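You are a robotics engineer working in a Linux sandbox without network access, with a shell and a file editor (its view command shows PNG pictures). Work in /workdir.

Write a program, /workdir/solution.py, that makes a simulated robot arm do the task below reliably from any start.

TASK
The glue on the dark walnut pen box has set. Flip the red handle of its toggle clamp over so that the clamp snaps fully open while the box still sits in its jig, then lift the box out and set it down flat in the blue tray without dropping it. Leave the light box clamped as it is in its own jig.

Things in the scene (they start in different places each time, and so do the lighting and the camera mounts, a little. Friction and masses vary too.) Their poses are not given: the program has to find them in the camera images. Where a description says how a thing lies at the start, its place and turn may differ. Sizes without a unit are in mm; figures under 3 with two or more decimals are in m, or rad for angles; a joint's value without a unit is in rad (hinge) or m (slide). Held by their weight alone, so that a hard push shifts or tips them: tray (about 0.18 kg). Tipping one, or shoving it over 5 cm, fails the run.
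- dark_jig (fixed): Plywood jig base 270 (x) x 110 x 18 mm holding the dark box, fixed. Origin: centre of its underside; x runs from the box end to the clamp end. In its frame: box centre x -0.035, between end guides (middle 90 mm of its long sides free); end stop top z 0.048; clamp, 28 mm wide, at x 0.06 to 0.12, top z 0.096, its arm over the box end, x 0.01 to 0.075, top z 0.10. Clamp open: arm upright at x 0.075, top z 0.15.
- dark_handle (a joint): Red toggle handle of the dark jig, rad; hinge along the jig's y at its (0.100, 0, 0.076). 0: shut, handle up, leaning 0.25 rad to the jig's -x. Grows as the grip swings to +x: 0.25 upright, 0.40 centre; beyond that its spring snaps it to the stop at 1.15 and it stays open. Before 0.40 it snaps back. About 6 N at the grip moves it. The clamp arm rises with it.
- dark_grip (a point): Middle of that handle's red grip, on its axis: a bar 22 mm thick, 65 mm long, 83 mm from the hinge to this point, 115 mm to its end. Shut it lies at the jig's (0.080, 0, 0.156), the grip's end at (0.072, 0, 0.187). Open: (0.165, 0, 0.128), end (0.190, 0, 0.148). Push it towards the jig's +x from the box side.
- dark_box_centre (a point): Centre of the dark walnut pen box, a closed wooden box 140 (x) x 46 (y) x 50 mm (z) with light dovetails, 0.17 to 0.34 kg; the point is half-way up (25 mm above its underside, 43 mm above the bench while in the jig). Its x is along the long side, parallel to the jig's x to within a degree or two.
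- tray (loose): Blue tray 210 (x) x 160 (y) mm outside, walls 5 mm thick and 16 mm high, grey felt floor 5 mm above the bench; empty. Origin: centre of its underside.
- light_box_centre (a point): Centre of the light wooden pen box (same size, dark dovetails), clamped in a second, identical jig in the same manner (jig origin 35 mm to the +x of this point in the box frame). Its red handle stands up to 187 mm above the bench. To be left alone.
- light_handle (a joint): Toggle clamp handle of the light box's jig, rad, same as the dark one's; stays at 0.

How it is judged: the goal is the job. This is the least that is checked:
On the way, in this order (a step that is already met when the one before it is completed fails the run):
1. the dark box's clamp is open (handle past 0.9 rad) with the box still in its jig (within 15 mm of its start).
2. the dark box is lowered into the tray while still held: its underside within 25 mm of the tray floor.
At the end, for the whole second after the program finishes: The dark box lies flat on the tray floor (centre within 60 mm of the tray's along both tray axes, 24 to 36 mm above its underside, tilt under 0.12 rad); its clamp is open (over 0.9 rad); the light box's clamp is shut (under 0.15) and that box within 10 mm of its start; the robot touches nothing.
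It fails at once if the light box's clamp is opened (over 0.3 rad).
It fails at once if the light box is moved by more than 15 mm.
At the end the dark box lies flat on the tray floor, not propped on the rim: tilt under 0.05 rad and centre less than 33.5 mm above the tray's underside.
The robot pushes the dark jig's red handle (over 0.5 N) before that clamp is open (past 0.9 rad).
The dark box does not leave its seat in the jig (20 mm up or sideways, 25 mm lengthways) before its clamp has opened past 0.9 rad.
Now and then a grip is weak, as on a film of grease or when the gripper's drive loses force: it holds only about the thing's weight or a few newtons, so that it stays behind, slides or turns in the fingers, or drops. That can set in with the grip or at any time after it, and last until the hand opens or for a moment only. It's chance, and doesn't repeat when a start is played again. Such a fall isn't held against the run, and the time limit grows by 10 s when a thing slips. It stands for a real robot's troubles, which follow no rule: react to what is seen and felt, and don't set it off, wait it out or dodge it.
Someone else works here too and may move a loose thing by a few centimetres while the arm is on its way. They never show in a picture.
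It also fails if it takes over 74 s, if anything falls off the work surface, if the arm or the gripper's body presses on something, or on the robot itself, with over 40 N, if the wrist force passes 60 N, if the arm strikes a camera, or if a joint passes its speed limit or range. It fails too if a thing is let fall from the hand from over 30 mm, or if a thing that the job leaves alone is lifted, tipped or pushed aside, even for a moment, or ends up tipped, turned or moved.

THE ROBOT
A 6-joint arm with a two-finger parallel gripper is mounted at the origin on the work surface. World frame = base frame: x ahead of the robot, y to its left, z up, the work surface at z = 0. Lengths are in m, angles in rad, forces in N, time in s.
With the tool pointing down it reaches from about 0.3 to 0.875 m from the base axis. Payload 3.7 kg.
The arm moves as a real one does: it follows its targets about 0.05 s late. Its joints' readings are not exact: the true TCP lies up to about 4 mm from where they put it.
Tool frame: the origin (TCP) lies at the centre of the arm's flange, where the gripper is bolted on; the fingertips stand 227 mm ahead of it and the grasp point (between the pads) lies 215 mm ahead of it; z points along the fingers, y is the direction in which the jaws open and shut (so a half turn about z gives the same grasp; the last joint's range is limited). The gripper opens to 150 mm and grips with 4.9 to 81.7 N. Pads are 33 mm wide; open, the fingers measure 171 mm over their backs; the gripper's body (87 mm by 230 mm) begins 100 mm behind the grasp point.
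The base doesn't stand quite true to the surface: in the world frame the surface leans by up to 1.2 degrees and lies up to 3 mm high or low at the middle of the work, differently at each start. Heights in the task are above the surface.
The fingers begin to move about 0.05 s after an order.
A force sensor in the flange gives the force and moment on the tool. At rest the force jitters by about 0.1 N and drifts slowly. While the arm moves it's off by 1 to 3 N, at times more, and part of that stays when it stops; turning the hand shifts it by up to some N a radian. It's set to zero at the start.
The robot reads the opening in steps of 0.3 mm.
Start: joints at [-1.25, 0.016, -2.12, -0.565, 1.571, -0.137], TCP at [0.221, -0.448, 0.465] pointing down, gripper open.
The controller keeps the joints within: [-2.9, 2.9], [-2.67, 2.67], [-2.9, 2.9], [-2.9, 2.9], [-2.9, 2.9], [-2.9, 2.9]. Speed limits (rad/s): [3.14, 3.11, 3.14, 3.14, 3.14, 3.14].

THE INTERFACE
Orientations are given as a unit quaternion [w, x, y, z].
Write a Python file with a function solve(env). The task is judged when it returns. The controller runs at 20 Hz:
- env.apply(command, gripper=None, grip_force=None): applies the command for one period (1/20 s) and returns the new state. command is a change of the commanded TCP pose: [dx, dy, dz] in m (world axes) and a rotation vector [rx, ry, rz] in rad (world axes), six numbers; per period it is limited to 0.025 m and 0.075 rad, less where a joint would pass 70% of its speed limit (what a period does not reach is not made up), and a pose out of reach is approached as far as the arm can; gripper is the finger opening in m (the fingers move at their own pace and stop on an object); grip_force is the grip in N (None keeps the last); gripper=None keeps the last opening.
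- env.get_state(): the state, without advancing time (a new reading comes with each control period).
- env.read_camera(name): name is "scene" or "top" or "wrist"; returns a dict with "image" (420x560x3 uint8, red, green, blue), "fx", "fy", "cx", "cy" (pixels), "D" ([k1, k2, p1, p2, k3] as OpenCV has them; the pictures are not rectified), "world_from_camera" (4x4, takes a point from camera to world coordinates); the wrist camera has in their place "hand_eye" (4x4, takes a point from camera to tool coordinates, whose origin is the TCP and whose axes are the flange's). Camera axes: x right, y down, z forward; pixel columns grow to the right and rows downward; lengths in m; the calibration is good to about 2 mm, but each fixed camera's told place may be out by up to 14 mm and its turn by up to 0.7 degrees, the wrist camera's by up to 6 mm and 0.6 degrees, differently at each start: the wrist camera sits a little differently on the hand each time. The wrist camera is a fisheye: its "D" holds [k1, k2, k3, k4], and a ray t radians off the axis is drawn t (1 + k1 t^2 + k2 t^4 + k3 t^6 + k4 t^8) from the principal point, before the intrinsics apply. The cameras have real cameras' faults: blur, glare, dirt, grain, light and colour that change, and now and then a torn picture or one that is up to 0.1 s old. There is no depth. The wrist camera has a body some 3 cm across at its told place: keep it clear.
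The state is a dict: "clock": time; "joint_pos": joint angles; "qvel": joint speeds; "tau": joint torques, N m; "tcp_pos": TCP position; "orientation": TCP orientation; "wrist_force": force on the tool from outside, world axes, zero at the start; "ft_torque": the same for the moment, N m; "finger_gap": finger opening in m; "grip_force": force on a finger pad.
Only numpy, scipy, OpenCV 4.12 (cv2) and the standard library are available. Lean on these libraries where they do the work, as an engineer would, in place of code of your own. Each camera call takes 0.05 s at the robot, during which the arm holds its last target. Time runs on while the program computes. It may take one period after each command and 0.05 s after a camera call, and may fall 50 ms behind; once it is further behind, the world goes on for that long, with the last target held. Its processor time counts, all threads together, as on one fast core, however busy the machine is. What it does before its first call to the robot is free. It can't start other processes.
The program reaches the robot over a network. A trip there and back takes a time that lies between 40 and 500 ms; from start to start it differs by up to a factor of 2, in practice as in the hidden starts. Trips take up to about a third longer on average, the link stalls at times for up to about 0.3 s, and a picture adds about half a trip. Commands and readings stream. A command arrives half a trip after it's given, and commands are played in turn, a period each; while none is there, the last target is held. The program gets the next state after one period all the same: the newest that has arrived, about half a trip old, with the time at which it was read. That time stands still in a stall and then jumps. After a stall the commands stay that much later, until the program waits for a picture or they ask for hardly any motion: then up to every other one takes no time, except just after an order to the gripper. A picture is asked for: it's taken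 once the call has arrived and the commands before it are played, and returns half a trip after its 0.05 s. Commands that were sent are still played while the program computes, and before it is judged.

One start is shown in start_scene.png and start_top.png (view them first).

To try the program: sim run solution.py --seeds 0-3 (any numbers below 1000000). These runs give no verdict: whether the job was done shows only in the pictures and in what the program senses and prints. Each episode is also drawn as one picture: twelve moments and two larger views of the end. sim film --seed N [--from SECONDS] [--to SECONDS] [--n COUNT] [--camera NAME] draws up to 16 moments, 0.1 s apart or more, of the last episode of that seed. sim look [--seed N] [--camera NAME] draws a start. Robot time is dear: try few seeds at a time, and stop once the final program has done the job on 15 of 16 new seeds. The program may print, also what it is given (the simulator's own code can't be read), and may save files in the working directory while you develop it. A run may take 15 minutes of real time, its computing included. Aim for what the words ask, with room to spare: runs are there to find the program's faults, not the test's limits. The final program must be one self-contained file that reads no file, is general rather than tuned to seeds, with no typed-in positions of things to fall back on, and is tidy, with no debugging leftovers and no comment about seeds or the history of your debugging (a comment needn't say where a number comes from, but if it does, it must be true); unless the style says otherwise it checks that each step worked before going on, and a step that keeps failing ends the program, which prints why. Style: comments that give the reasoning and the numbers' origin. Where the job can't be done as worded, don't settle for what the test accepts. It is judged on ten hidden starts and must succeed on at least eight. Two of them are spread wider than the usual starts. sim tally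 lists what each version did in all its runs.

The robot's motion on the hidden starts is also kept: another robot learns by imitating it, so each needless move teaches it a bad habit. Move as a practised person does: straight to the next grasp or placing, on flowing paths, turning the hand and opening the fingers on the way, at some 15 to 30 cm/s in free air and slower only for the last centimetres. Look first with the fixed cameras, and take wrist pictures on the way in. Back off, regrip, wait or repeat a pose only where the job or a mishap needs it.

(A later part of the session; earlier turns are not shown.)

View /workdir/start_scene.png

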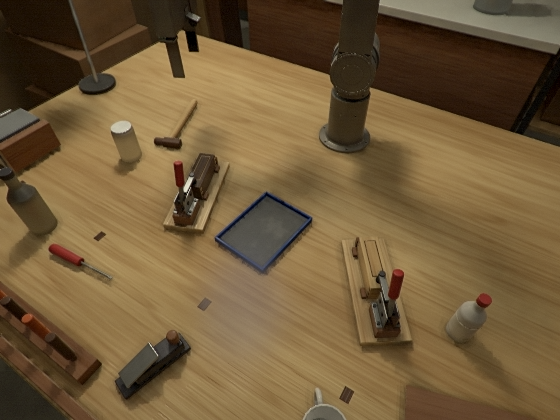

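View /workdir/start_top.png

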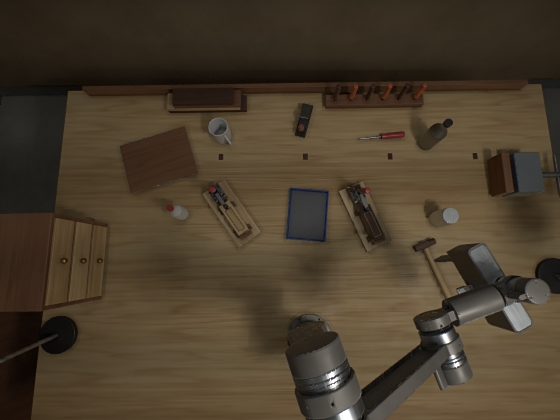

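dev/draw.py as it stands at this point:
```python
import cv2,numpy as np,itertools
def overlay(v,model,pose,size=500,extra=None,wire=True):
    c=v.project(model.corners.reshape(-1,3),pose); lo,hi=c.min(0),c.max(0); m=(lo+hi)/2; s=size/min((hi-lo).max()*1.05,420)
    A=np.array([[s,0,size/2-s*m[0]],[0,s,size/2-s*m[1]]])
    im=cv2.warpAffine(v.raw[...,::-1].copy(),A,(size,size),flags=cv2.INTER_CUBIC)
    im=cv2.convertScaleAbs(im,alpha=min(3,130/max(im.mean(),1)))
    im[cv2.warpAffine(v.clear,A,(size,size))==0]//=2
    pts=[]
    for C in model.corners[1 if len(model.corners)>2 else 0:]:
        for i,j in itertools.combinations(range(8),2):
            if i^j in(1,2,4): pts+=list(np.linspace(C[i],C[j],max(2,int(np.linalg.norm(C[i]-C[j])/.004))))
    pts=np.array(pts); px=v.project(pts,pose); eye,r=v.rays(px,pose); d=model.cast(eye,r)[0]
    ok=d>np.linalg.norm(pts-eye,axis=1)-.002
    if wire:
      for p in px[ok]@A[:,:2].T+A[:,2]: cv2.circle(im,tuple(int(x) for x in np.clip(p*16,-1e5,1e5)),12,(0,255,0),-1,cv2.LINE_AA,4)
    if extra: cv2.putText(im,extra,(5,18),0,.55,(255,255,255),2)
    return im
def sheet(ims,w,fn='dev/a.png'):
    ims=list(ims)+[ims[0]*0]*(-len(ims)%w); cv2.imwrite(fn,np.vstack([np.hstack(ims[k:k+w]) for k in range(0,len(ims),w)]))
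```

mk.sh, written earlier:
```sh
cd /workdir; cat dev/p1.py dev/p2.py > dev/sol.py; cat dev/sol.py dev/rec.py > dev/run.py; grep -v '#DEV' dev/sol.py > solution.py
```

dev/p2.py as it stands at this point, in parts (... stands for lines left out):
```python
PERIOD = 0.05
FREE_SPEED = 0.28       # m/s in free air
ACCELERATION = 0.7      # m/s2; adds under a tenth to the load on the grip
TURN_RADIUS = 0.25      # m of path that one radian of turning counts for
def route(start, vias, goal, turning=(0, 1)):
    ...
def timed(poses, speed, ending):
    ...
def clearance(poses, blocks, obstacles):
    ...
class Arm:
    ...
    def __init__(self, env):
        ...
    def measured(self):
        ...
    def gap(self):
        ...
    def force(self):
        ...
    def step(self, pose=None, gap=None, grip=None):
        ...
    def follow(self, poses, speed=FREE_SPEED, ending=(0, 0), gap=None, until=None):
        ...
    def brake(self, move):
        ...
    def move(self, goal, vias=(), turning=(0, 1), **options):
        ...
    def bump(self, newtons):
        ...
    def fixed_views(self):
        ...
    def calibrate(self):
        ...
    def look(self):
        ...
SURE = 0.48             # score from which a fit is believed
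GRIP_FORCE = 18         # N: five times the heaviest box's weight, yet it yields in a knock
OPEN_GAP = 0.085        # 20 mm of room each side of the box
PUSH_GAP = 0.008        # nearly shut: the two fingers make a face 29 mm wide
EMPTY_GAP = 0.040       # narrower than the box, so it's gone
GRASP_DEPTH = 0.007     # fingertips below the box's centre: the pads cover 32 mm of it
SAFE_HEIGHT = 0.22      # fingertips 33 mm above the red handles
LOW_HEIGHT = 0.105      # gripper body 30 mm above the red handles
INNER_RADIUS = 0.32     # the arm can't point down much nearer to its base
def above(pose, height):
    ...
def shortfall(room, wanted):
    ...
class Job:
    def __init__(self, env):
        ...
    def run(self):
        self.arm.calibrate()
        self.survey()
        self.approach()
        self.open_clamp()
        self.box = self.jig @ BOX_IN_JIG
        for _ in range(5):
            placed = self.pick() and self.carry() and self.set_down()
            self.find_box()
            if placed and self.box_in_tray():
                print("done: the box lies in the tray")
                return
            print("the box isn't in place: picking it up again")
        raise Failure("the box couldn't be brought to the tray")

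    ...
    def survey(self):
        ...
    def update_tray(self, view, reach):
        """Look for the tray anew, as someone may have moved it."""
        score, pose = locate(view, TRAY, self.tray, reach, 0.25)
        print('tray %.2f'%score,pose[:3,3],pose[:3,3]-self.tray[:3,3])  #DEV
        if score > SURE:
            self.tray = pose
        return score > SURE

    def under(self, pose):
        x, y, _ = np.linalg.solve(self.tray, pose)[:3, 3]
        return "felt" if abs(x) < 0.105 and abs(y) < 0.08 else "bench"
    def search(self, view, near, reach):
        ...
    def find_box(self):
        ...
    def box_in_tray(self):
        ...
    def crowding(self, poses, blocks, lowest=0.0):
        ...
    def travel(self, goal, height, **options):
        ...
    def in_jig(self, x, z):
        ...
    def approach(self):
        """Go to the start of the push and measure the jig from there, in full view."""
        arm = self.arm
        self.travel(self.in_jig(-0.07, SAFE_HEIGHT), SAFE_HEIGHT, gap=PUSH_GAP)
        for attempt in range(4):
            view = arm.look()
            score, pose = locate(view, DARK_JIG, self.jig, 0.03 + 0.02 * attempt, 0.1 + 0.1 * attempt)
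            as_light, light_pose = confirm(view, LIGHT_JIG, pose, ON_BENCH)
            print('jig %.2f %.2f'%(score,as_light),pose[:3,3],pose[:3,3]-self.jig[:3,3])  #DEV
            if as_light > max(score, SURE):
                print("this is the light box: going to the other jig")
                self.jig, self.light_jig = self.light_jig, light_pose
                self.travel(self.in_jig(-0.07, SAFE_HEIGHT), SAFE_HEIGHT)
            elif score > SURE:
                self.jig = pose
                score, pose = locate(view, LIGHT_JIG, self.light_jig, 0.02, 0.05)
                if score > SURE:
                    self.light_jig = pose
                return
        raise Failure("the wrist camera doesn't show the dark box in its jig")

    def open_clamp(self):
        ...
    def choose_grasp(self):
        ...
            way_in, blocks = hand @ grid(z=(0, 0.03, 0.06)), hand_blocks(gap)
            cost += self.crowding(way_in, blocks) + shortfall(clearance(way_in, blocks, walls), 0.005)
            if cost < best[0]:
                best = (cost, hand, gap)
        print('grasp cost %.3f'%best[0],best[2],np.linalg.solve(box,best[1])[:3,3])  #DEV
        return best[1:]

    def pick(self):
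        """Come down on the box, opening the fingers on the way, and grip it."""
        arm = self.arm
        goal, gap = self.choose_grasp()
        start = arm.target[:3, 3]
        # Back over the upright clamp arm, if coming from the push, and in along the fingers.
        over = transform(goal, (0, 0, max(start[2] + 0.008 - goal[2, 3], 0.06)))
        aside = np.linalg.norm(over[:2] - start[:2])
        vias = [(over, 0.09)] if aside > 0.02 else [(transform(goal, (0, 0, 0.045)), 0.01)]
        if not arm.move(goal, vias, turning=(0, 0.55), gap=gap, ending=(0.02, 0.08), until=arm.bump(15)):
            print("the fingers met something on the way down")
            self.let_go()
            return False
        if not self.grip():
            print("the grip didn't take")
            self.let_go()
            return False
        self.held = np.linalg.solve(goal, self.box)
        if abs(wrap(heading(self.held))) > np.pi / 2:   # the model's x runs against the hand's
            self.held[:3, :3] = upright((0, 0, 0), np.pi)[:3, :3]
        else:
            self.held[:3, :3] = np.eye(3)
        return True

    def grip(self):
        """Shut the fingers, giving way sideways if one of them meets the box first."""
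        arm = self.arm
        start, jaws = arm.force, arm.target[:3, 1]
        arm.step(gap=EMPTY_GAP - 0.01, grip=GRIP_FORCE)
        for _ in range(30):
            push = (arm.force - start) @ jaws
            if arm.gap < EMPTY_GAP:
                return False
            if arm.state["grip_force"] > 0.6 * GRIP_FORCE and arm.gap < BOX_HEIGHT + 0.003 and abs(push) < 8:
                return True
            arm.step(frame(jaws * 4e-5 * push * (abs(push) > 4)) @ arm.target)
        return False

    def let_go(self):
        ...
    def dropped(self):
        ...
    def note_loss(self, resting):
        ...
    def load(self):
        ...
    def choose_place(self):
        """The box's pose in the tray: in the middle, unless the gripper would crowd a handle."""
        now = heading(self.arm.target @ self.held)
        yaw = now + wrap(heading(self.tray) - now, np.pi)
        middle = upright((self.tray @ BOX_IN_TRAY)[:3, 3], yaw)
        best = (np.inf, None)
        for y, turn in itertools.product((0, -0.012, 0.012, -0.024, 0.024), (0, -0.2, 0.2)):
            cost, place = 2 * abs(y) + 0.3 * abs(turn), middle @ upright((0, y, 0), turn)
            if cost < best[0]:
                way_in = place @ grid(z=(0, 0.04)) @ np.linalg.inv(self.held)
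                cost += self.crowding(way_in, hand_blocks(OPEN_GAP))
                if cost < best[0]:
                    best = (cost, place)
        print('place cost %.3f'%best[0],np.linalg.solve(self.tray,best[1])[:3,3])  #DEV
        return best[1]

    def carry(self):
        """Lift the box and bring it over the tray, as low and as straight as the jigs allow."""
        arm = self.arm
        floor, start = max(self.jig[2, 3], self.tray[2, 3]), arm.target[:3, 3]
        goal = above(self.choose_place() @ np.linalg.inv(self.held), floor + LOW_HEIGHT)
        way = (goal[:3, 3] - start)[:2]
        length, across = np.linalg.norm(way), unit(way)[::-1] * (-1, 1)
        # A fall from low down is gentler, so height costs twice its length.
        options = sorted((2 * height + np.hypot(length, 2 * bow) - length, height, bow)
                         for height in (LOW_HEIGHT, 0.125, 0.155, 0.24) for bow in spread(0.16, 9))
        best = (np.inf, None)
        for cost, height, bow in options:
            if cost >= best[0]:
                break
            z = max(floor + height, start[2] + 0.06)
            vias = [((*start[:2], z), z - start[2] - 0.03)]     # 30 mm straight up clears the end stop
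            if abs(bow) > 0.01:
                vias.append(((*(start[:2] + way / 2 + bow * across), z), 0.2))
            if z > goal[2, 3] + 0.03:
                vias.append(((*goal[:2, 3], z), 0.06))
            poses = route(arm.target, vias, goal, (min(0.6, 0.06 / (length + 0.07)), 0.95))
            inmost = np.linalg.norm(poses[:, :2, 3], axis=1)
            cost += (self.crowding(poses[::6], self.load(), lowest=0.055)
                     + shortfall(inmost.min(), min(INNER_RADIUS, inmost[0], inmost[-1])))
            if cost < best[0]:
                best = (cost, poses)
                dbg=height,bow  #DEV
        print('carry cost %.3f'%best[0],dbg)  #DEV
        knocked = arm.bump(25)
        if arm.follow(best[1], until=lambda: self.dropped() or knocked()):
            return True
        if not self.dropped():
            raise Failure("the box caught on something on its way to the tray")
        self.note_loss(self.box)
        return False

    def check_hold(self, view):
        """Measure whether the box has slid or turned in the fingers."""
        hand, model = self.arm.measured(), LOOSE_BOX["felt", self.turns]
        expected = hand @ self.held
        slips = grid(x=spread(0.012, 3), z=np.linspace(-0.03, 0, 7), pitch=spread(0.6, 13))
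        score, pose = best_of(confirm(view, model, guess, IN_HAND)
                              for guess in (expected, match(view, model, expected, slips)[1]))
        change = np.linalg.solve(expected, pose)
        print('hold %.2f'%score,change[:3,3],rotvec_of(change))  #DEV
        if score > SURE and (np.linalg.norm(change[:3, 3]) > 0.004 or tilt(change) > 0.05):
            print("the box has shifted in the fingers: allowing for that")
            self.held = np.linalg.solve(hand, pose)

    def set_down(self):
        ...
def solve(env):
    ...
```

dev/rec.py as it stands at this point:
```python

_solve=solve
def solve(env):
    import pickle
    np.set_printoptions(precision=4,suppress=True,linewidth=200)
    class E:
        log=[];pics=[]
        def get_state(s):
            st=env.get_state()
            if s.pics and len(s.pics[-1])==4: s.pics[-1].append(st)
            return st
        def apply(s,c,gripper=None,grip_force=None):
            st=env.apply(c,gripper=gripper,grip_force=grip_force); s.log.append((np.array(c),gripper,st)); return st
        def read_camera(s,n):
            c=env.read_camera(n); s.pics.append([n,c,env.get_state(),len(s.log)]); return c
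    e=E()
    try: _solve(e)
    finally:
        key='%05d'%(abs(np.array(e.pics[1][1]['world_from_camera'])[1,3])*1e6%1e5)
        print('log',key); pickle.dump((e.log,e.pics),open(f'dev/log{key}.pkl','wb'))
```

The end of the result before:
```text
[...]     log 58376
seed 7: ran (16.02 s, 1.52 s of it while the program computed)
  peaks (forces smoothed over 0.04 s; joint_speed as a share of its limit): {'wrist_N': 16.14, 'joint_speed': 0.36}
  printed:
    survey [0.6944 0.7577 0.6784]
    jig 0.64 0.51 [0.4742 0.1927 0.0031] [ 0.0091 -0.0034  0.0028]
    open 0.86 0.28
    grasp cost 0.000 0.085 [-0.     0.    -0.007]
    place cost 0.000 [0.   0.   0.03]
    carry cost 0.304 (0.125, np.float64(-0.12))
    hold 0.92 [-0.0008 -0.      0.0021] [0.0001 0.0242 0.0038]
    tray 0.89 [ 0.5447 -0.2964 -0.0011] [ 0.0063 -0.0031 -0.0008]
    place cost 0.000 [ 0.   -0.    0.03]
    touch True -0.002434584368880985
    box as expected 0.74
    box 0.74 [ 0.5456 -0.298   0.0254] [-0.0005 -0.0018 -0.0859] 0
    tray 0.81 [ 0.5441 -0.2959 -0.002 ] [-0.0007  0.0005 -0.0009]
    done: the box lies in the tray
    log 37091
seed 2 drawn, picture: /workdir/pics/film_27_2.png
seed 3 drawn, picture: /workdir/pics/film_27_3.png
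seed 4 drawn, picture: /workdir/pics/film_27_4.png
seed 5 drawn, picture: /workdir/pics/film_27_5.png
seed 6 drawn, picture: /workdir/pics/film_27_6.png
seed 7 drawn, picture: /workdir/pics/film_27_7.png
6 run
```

```bash
cd /workdir; python3 - <<'E'
s=open('dev/p2.py').read()
def rep(a,b):
    global s
    assert a in s,a
    s=s.replace(a,b)
rep('''        if score > SURE and (np.linalg.norm(change[:3, 3]) > 0.004 or tilt(change) > 0.05):
            print("the box has shifted in the fingers: allowing for that")
            self.held = np.linalg.solve(hand, pose)
''','''        if score > SURE:
            # The pitch is only measured to about 0.05 rad; its height to about 1 mm.
            turned = tilt(change) > 0.08
            self.held = self.held @ (change if turned else frame(change[:3, 3]))
            if turned or np.linalg.norm(change[:3, 3]) > 0.006:
                print("the box has shifted in the fingers: allowing for that")
''')
rep('''        if not self.grip():
            print("the grip didn't take")
            self.let_go()
            return False
        self.held = np.linalg.solve(goal, self.box)
        if abs(wrap(heading(self.held))) > np.pi / 2:   # the model's x runs against the hand's
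            self.held[:3, :3] = upright((0, 0, 0), np.pi)[:3, :3]
        else:
            self.held[:3, :3] = np.eye(3)
        return True
''','''        # The pads square the box up with the hand.
        held = np.linalg.solve(goal, self.box)
        self.held = upright(held[:3, 3], np.pi * round(heading(held) / np.pi))
        return True
''')
rep('"""Come down on the box, opening the fingers on the way, and grip it."""','"""Come down round the box, opening the fingers on the way."""')
rep('def pick(self)','def reach(self)'); rep('self.pick() and','self.reach() and')
rep('''    def grip(self):
        """Shut the fingers, giving way sideways if one of them meets the box first."""
        arm = self.arm
        start, jaws = arm.force, arm.target[:3, 1]
        arm.step(gap=EMPTY_GAP - 0.01, grip=GRIP_FORCE)
        for _''','''    def await_grip(self, start):
        """Wait for a firm grip, giving way sideways if one finger meets the box first."""
        arm = self.arm
        jaws = arm.target[:3, 1]
        for _''')
rep('''    def carry(self):
        """Lift the box and bring it over the tray, as low and as straight as the jigs allow."""''','''    def plan_carry(self):
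        """The route up and over the tray, as low and as straight as the jigs allow."""''')
rep('spread(0.16, 9))','spread(0.16, 13))')
rep('''        knocked = arm.bump(25)
        if arm.follow(best[1], until''','''        return best[1]

    def carry(self):
        """Grip the box and bring it over the tray."""
        arm = self.arm
        unloaded = arm.force
        arm.step(gap=EMPTY_GAP - 0.01, grip=GRIP_FORCE)
        poses = self.plan_carry()   # while the fingers close
        if not self.await_grip(unloaded):
            print("the grip didn't take")
            self.let_go()
            return False
        poses[:, :3, 3] += np.outer(np.linspace(1, 0, len(poses)), arm.target[:3, 3] - poses[0, :3, 3])
        knocked = arm.bump(25)
        if arm.follow(poses, until''')
open('dev/p2.py','w').write(s)
E
cat > dev/inj.py <<'E'

_follow=Arm.follow; _step=Arm.step; _carry=Job.carry; S={'n':None,'armed':True}
def carry(self):
    if S['armed']:
        S['armed']=False; S['a']=self.arm.target[:3,3].copy(); S['b']=self.tray[:3,3].copy()
        S['f']=FRACS[int(abs(self.jig[0,3])*1e5)%len(FRACS)]; S['n']=0; print('INJECT at',S['f'])
    return _carry(self)
def step(self,pose=None,gap=None,grip=None):
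    if S['n'] is not None and pose is not None and self.state['grip_force']>5 or S['n']:
        w=(S['b']-S['a'])[:2]; f=(self.target[:2,3]-S['a'][:2])@w/(w@w)
        if S['n'] or (f>=S['f'] and self.target[2,3]>S['a'][2]+.003):
            S['n']+=1
            if S['n']==1: gap=.053
            if S['n']==5: gap=.03; S['n']=None
    _step(self,pose,gap,grip)
Job.carry=carry; Arm.step=step
E
sh dev/mk.sh; (cat dev/run.py; echo "FRACS=[-1,.05,.15,.3,.45,.6,.7]"; cat dev/inj.py) > dev/runi.py; sim run dev/runi.py --seeds 8-13 | grep -v -E "place cost|survey|^    open|drawn"
```

```text
seed 8: stopped at 14.57 s: the arm or the gripper's body pressed on something with over 40 N (gripper body/arm wrist3 on light_handle_c1) (14.57 s, 2.01 s of it while the program computed)
  peaks (forces smoothed over 0.04 s; joint_speed as a share of its limit): {'wrist_N': 59.49, 'joint_speed': 0.42}
  printed:
    jig 0.71 0.43 [0.4885 0.2815 0.    ] [-0.0104  0.0053  0.0002]
    grasp cost 0.000 0.085 [ 0.     0.    -0.007]
    INJECT at 0.15
    carry cost 0.480 (0.24, np.float64(0.0))
    the box slipped out of the fingers
    box as expected 0.21
      fits [(0.52, -1), (0.39, 2), (0.36, 2), (0.33, 2)]
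    box 0.52 [0.457  0.169  0.0214] [ 0.0611 -0.0066  0.13  ] -1
    tray 0.74 [ 0.5755 -0.3234  0.0022] [-0.0026  0.0045  0.0023]
    the box isn't in place: picking it up again
    grasp cost 1.013 0.066 [ 0.     0.    -0.007]
    log 65501
seed 9: stopped at 14.97 s: the force at the wrist passed 60 N (14.97 s, 2.0 s of it while the program computed)
  peaks (forces smoothed over 0.04 s; joint_speed as a share of its limit): {'wrist_N': 69.29, 'joint_speed': 0.61}
  printed:
    jig 0.71 0.49 [0.4915 0.3107 0.0009] [-0.0048 -0.0025  0.001 ]
    grasp cost 0.000 0.085 [ 0.     0.    -0.007]
    INJECT at 0.3
    carry cost 0.524 (0.24, np.float64(-0.026666666666666672))
    the box slipped out of the fingers
    box as expected 0.14
      fits [(0.57, 2), (0.38, 2), (0.31, 1), (0.31, 2)]
    box 0.57 [0.4375 0.0208 0.0495] [ 0.2369  0.029  -2.6123] 2
    tray 0.57 [ 0.6073 -0.319   0.0036] [ 0.0029 -0.0109  0.0038]
    the box isn't in place: picking it up again
    grasp cost 0.737 0.085 [ 0.     0.    -0.007]
    log 77140
seed 10: ran (23.32 s, 2.24 s of it while the program computed)
  peaks (forces smoothed over 0.04 s; joint_speed as a share of its limit): {'wrist_N': 16.81, 'joint_speed': 0.7}
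  printed:
    jig 0.76 0.47 [0.4445 0.2502 0.0058] [ 0.0029 -0.0053  0.0057]
    grasp cost 0.000 0.085 [ 0.     0.    -0.007]
    INJECT at 0.15
    carry cost 0.288 (0.125, np.float64(-0.10666666666666666))
    the box slipped out of the fingers
    box as expected 0.28
      fits [(0.76, 2), (0.68, 1), (0.31, 1), (0.55, 2)]
    box 0.76 [0.3967 0.0036 0.0617] [-0.0046 -0.0885 -0.0572] 2
    tray 0.65 [ 0.5534 -0.3336 -0.0091] [ 0.007  -0.0167 -0.0089]
    the box isn't in place: picking it up again
    grasp cost 0.101 0.085 [-0.02  -0.    -0.007]
    carry cost 0.254 (0.125, np.float64(-0.026666666666666672))
    the grip didn't take
    box as expected 0.72
    box 0.72 [0.3987 0.0002 0.0543] [-0.0034 -0.0885 -0.0692] 2
    tray 0.63 [ 0.551  -0.3302 -0.0074] [-0.0024  0.0034  0.0016]
    the box isn't in place: picking it up again
    grasp cost 0.101 0.085 [-0.02  -0.    -0.007]
    carry cost 0.254 (0.125, np.float64(-0.026666666666666672))
    hold 0.76 [-0.0161  0.0004 -0.0213] [ 0.0005  0.0647 -0.0017]
    the box has shifted in the fingers: allowing for that
    tray 0.87 [ 0.5523 -0.3256  0.0001] [0.0013 0.0046 0.0075]
    touch True 0.0038079121389529708
    box as expected 0.75
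    box 0.75 [ 0.5586 -0.3269  0.045 ] [-0.      0.0002 -0.069 ] 2
    tray 0.84 [ 0.5519 -0.3252  0.0007] [-0.0004  0.0004  0.0006]
    done: the box lies in the tray
    log 66372
seed 11: ran (23.46 s, 2.53 s of it while the program computed)
  peaks (forces smoothed over 0.04 s; joint_speed as a share of its limit): {'wrist_N': 10.75, 'joint_speed': 0.59}
  printed:
    jig 0.72 0.46 [ 0.4936 -0.2871  0.0006] [0.0057 0.0061 0.0004]
    grasp cost 0.000 0.085 [-0.     0.    -0.007]
    INJECT at 0.7
    carry cost 0.210 (0.105, np.float64(0.0))
    the box slipped out of the fingers
    box as expected 0.21
      fits [(0.67, 2), (0.54, 1), (0.61, 1), (0.46, 2)]
    box 0.67 [ 0.511  -0.0149  0.0242] [-0.1169  0.0799  0.0453] 2
    tray 0.88 [ 0.5328 -0.0574  0.002 ] [0.011  0.0055 0.0023]
    the box isn't in place: picking it up again
    grasp cost 0.871 0.085 [ 0.    -0.    -0.007]
    the fingers met something on the way down
    box as expected 0.50
      fits [(0.62, 1), (0.49, 2), (0.34, -1), (0.46, 1)]
    box 0.62 [ 0.5129 -0.0136  0.0347] [-0.0658 -0.0879  0.0205] 1
    tray 0.84 [ 0.5326 -0.0569  0.0031] [-0.0002  0.0005  0.0011]
    the box isn't in place: picking it up again
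    grasp cost 0.842 0.085 [ 0.    -0.    -0.007]
    carry cost 1.050 (0.105, np.float64(0.0))
    hold 0.85 [-0.0043  0.0004 -0.0099] [0.0001 0.1034 0.0047]
    the box has shifted in the fingers: allowing for that
    tray 0.83 [ 0.5327 -0.0557 -0.0005] [ 0.0001  0.0011 -0.0036]
    touch True -0.002337210392774333
    box as expected 0.74
    box 0.74 [ 0.5322 -0.0557  0.028 ] [-0.      0.0005  0.0055] 1
    tray 0.83 [ 0.5325 -0.0559 -0.0004] [-0.0002 -0.0002  0.0001]
    done: the box lies in the tray
    log 83967
seed 12: stopped at 16.92 s: the force at the wrist passed 60 N (16.92 s, 1.82 s of it while the program computed)
  peaks (forces smoothed over 0.04 s; joint_speed as a share of its limit): {'wrist_N': 69.07, 'joint_speed': 0.46}
  printed:
    jig 0.73 0.47 [ 0.4317  0.3532 -0.0012] [-0.0042 -0.0009 -0.0012]
    grasp cost 0.000 0.085 [ 0.     0.    -0.007]
    INJECT at 0.7
    carry cost 0.325 (0.125, np.float64(-0.16))
    the box slipped out of the fingers
    box as expected 0.12
      fits [(0.8, 2), (0.36, -1), (0.18, 2), (0.45, 2)]
    box 0.80 [ 0.4734 -0.0969  0.0071] [-0.2196 -0.1324 -0.0702] 2
    tray 0.75 [ 0.5801 -0.2739  0.0123] [ 0.0019 -0.0029  0.0125]
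    the box isn't in place: picking it up again
    grasp cost 0.847 0.085 [ 0.    -0.    -0.007]
    log 80271
seed 13: ran (21.39 s, 1.97 s of it while the program computed)
  peaks (forces smoothed over 0.04 s; joint_speed as a share of its limit): {'wrist_N': 17.02, 'joint_speed': 0.45}; upsets: ['tray was moved 32 mm at 11.3 s']
  printed:
    jig 0.68 0.49 [0.4871 0.3247 0.0031] [ 0.0016 -0.0036  0.003 ]
    grasp cost 0.000 0.085 [ 0.     0.    -0.007]
    INJECT at 0.3
    carry cost 0.345 (0.125, np.float64(-0.16))
    the box slipped out of the fingers
    box as expected -0.00
      fits [(0.66, 2), (0.66, 2), (0.47, 2), (0.47, 2)]
    box 0.66 [ 0.4363 -0.0368  0.0251] [ 0.0061 -0.0144  0.1757] 2
    tray 0.77 [ 0.6235 -0.1644 -0.0001] [-0.0119 -0.0326  0.0002]
    the box isn't in place: picking it up again
    grasp cost 0.010 0.085 [-0.    -0.    -0.007]
    carry cost 0.210 (0.105, np.float64(0.0))
    hold 0.91 [-0.0018  0.0005  0.0079] [-0.0004 -0.0032  0.0015]
    the box has shifted in the fingers: allowing for that
    tray 0.90 [ 0.6228 -0.1622 -0.0002] [-0.0007  0.0022 -0.0001]
    touch True 0.006576685411454036
    box as expected 0.80
    box 0.80 [ 0.6237 -0.1642  0.0451] [-0.      0.0012  0.1256] 2
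    tray 0.80 [ 0.6226 -0.1621 -0.0009] [-0.0002  0.0001 -0.0007]
    done: the box lies in the tray
    log 63143
6 run
```

```bash
cd /workdir; cat > dev/show2.py <<'E'
import sys,pickle,cv2,numpy as np
rows=[]
for k in sys.argv[1:]:
    log,pics=pickle.load(open(f'dev/log{k}.pkl','rb'))
    W=[p[1]['image'][:330,:,::-1] for p in pics[5:] if p[0]=='wrist']
    W=(W[:3]+W[3:][-1:]+[W[0]*0]*4)[:4]; rows.append(np.hstack(W))
cv2.imwrite('dev/a.png',np.vstack(rows))
E
python3 dev/show2.py 65501 77140 66372 83967 80271 63143
```

View /workdir/dev/a.png

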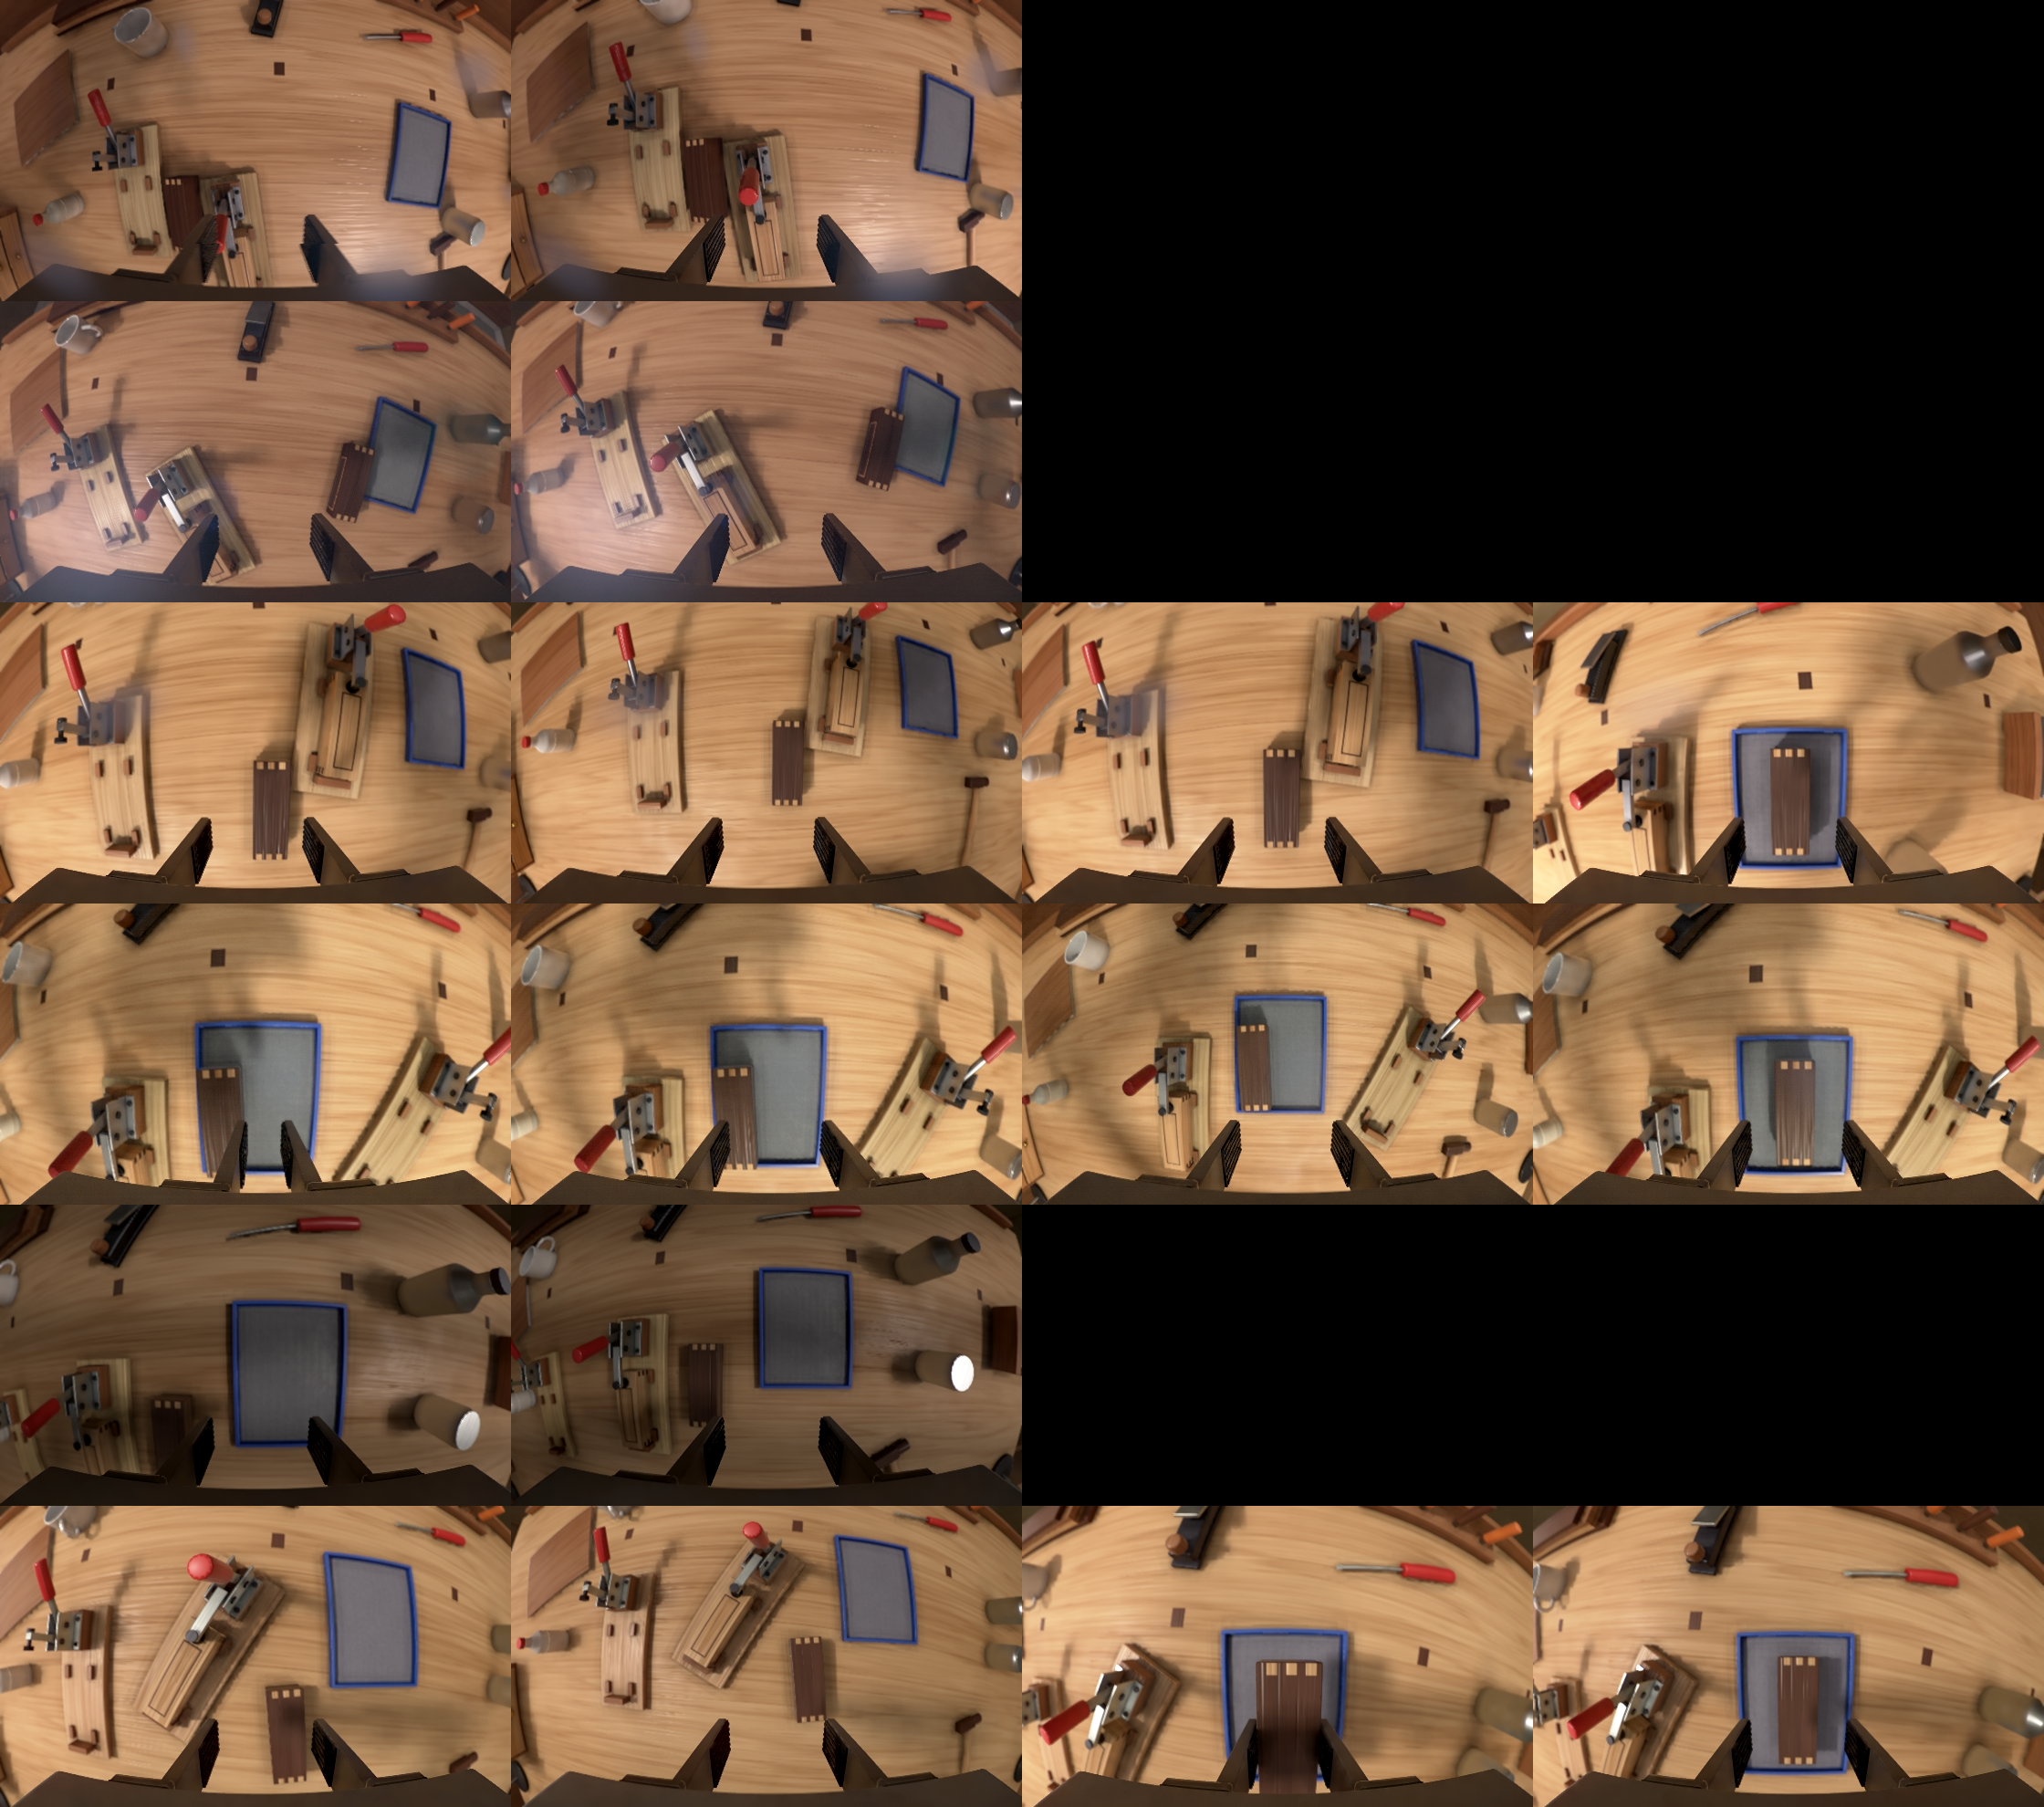

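```bash
cd /workdir; cat > dev/lg.py <<'E'
import sys,pickle,time;sys.path.insert(0,'dev')
import sol,hook;hook.hook(sol)
from sol import *
from draw import *
np.set_printoptions(precision=4,suppress=True,linewidth=200)
class Env:
    def __init__(s,key):
        s.log,s.pics=pickle.load(open(f'dev/log{key}.pkl','rb')); s.i=0
    def get_state(s):
        p=s.pics[s.i]; return p[-1] if len(p)==5 else p[2]
    def apply(s,*a,**k): return s.get_state()
    def read_camera(s,n): return s.pics[s.i if n=='wrist' else 1+(n=='top')][1]
def load(key):
    e=Env(key); j=Job(e); j.arm.calibrate(); j.survey()
    def view(i): e.i=i; return j.arm.look()
    v=view(3); j.jig=locate(v,DARK_JIG,j.jig,.03,.1)[1]
    return e,j,view
E
cat > dev/t4.py <<'E'
exec(open('dev/lg.py').read())
ims=[]
for k,i in(('63143',-1),('83967',-1),('66372',-1)):
    e,j,view=load(k); v=view(i); t=locate(v,TRAY,j.tray,.06,.2)[1]
    p=home_in(v,LOOSE_BOX['felt',1],t@frame((0,0,.026)),.015,.2)[1]
    p=refine(v,LOOSE_BOX['felt',2],p,FROM_AFAR)[0]
    xs=np.arange(-80,80,.1);ys=np.arange(-30,30,.1)
    P=np.stack([*np.meshgrid(xs/1000,ys/1000),np.full((len(ys),len(xs)),.025)],-1)
    im=cv2.remap(v.raw[...,::-1].copy(),np.float32(v.project(P,p)),None,cv2.INTER_CUBIC); ims.append(cv2.convertScaleAbs(im,alpha=1.4))
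sheet(ims,1)
E
export OMP_NUM_THREADS=1 OPENBLAS_NUM_THREADS=1; python3 dev/t4.py
```

View /workdir/dev/a.png

```text
survey [0.6593 0.6509 0.8059]
survey [0.6471 0.6527 0.744 ]
survey [0.6961 0.7653 0.6424]
```

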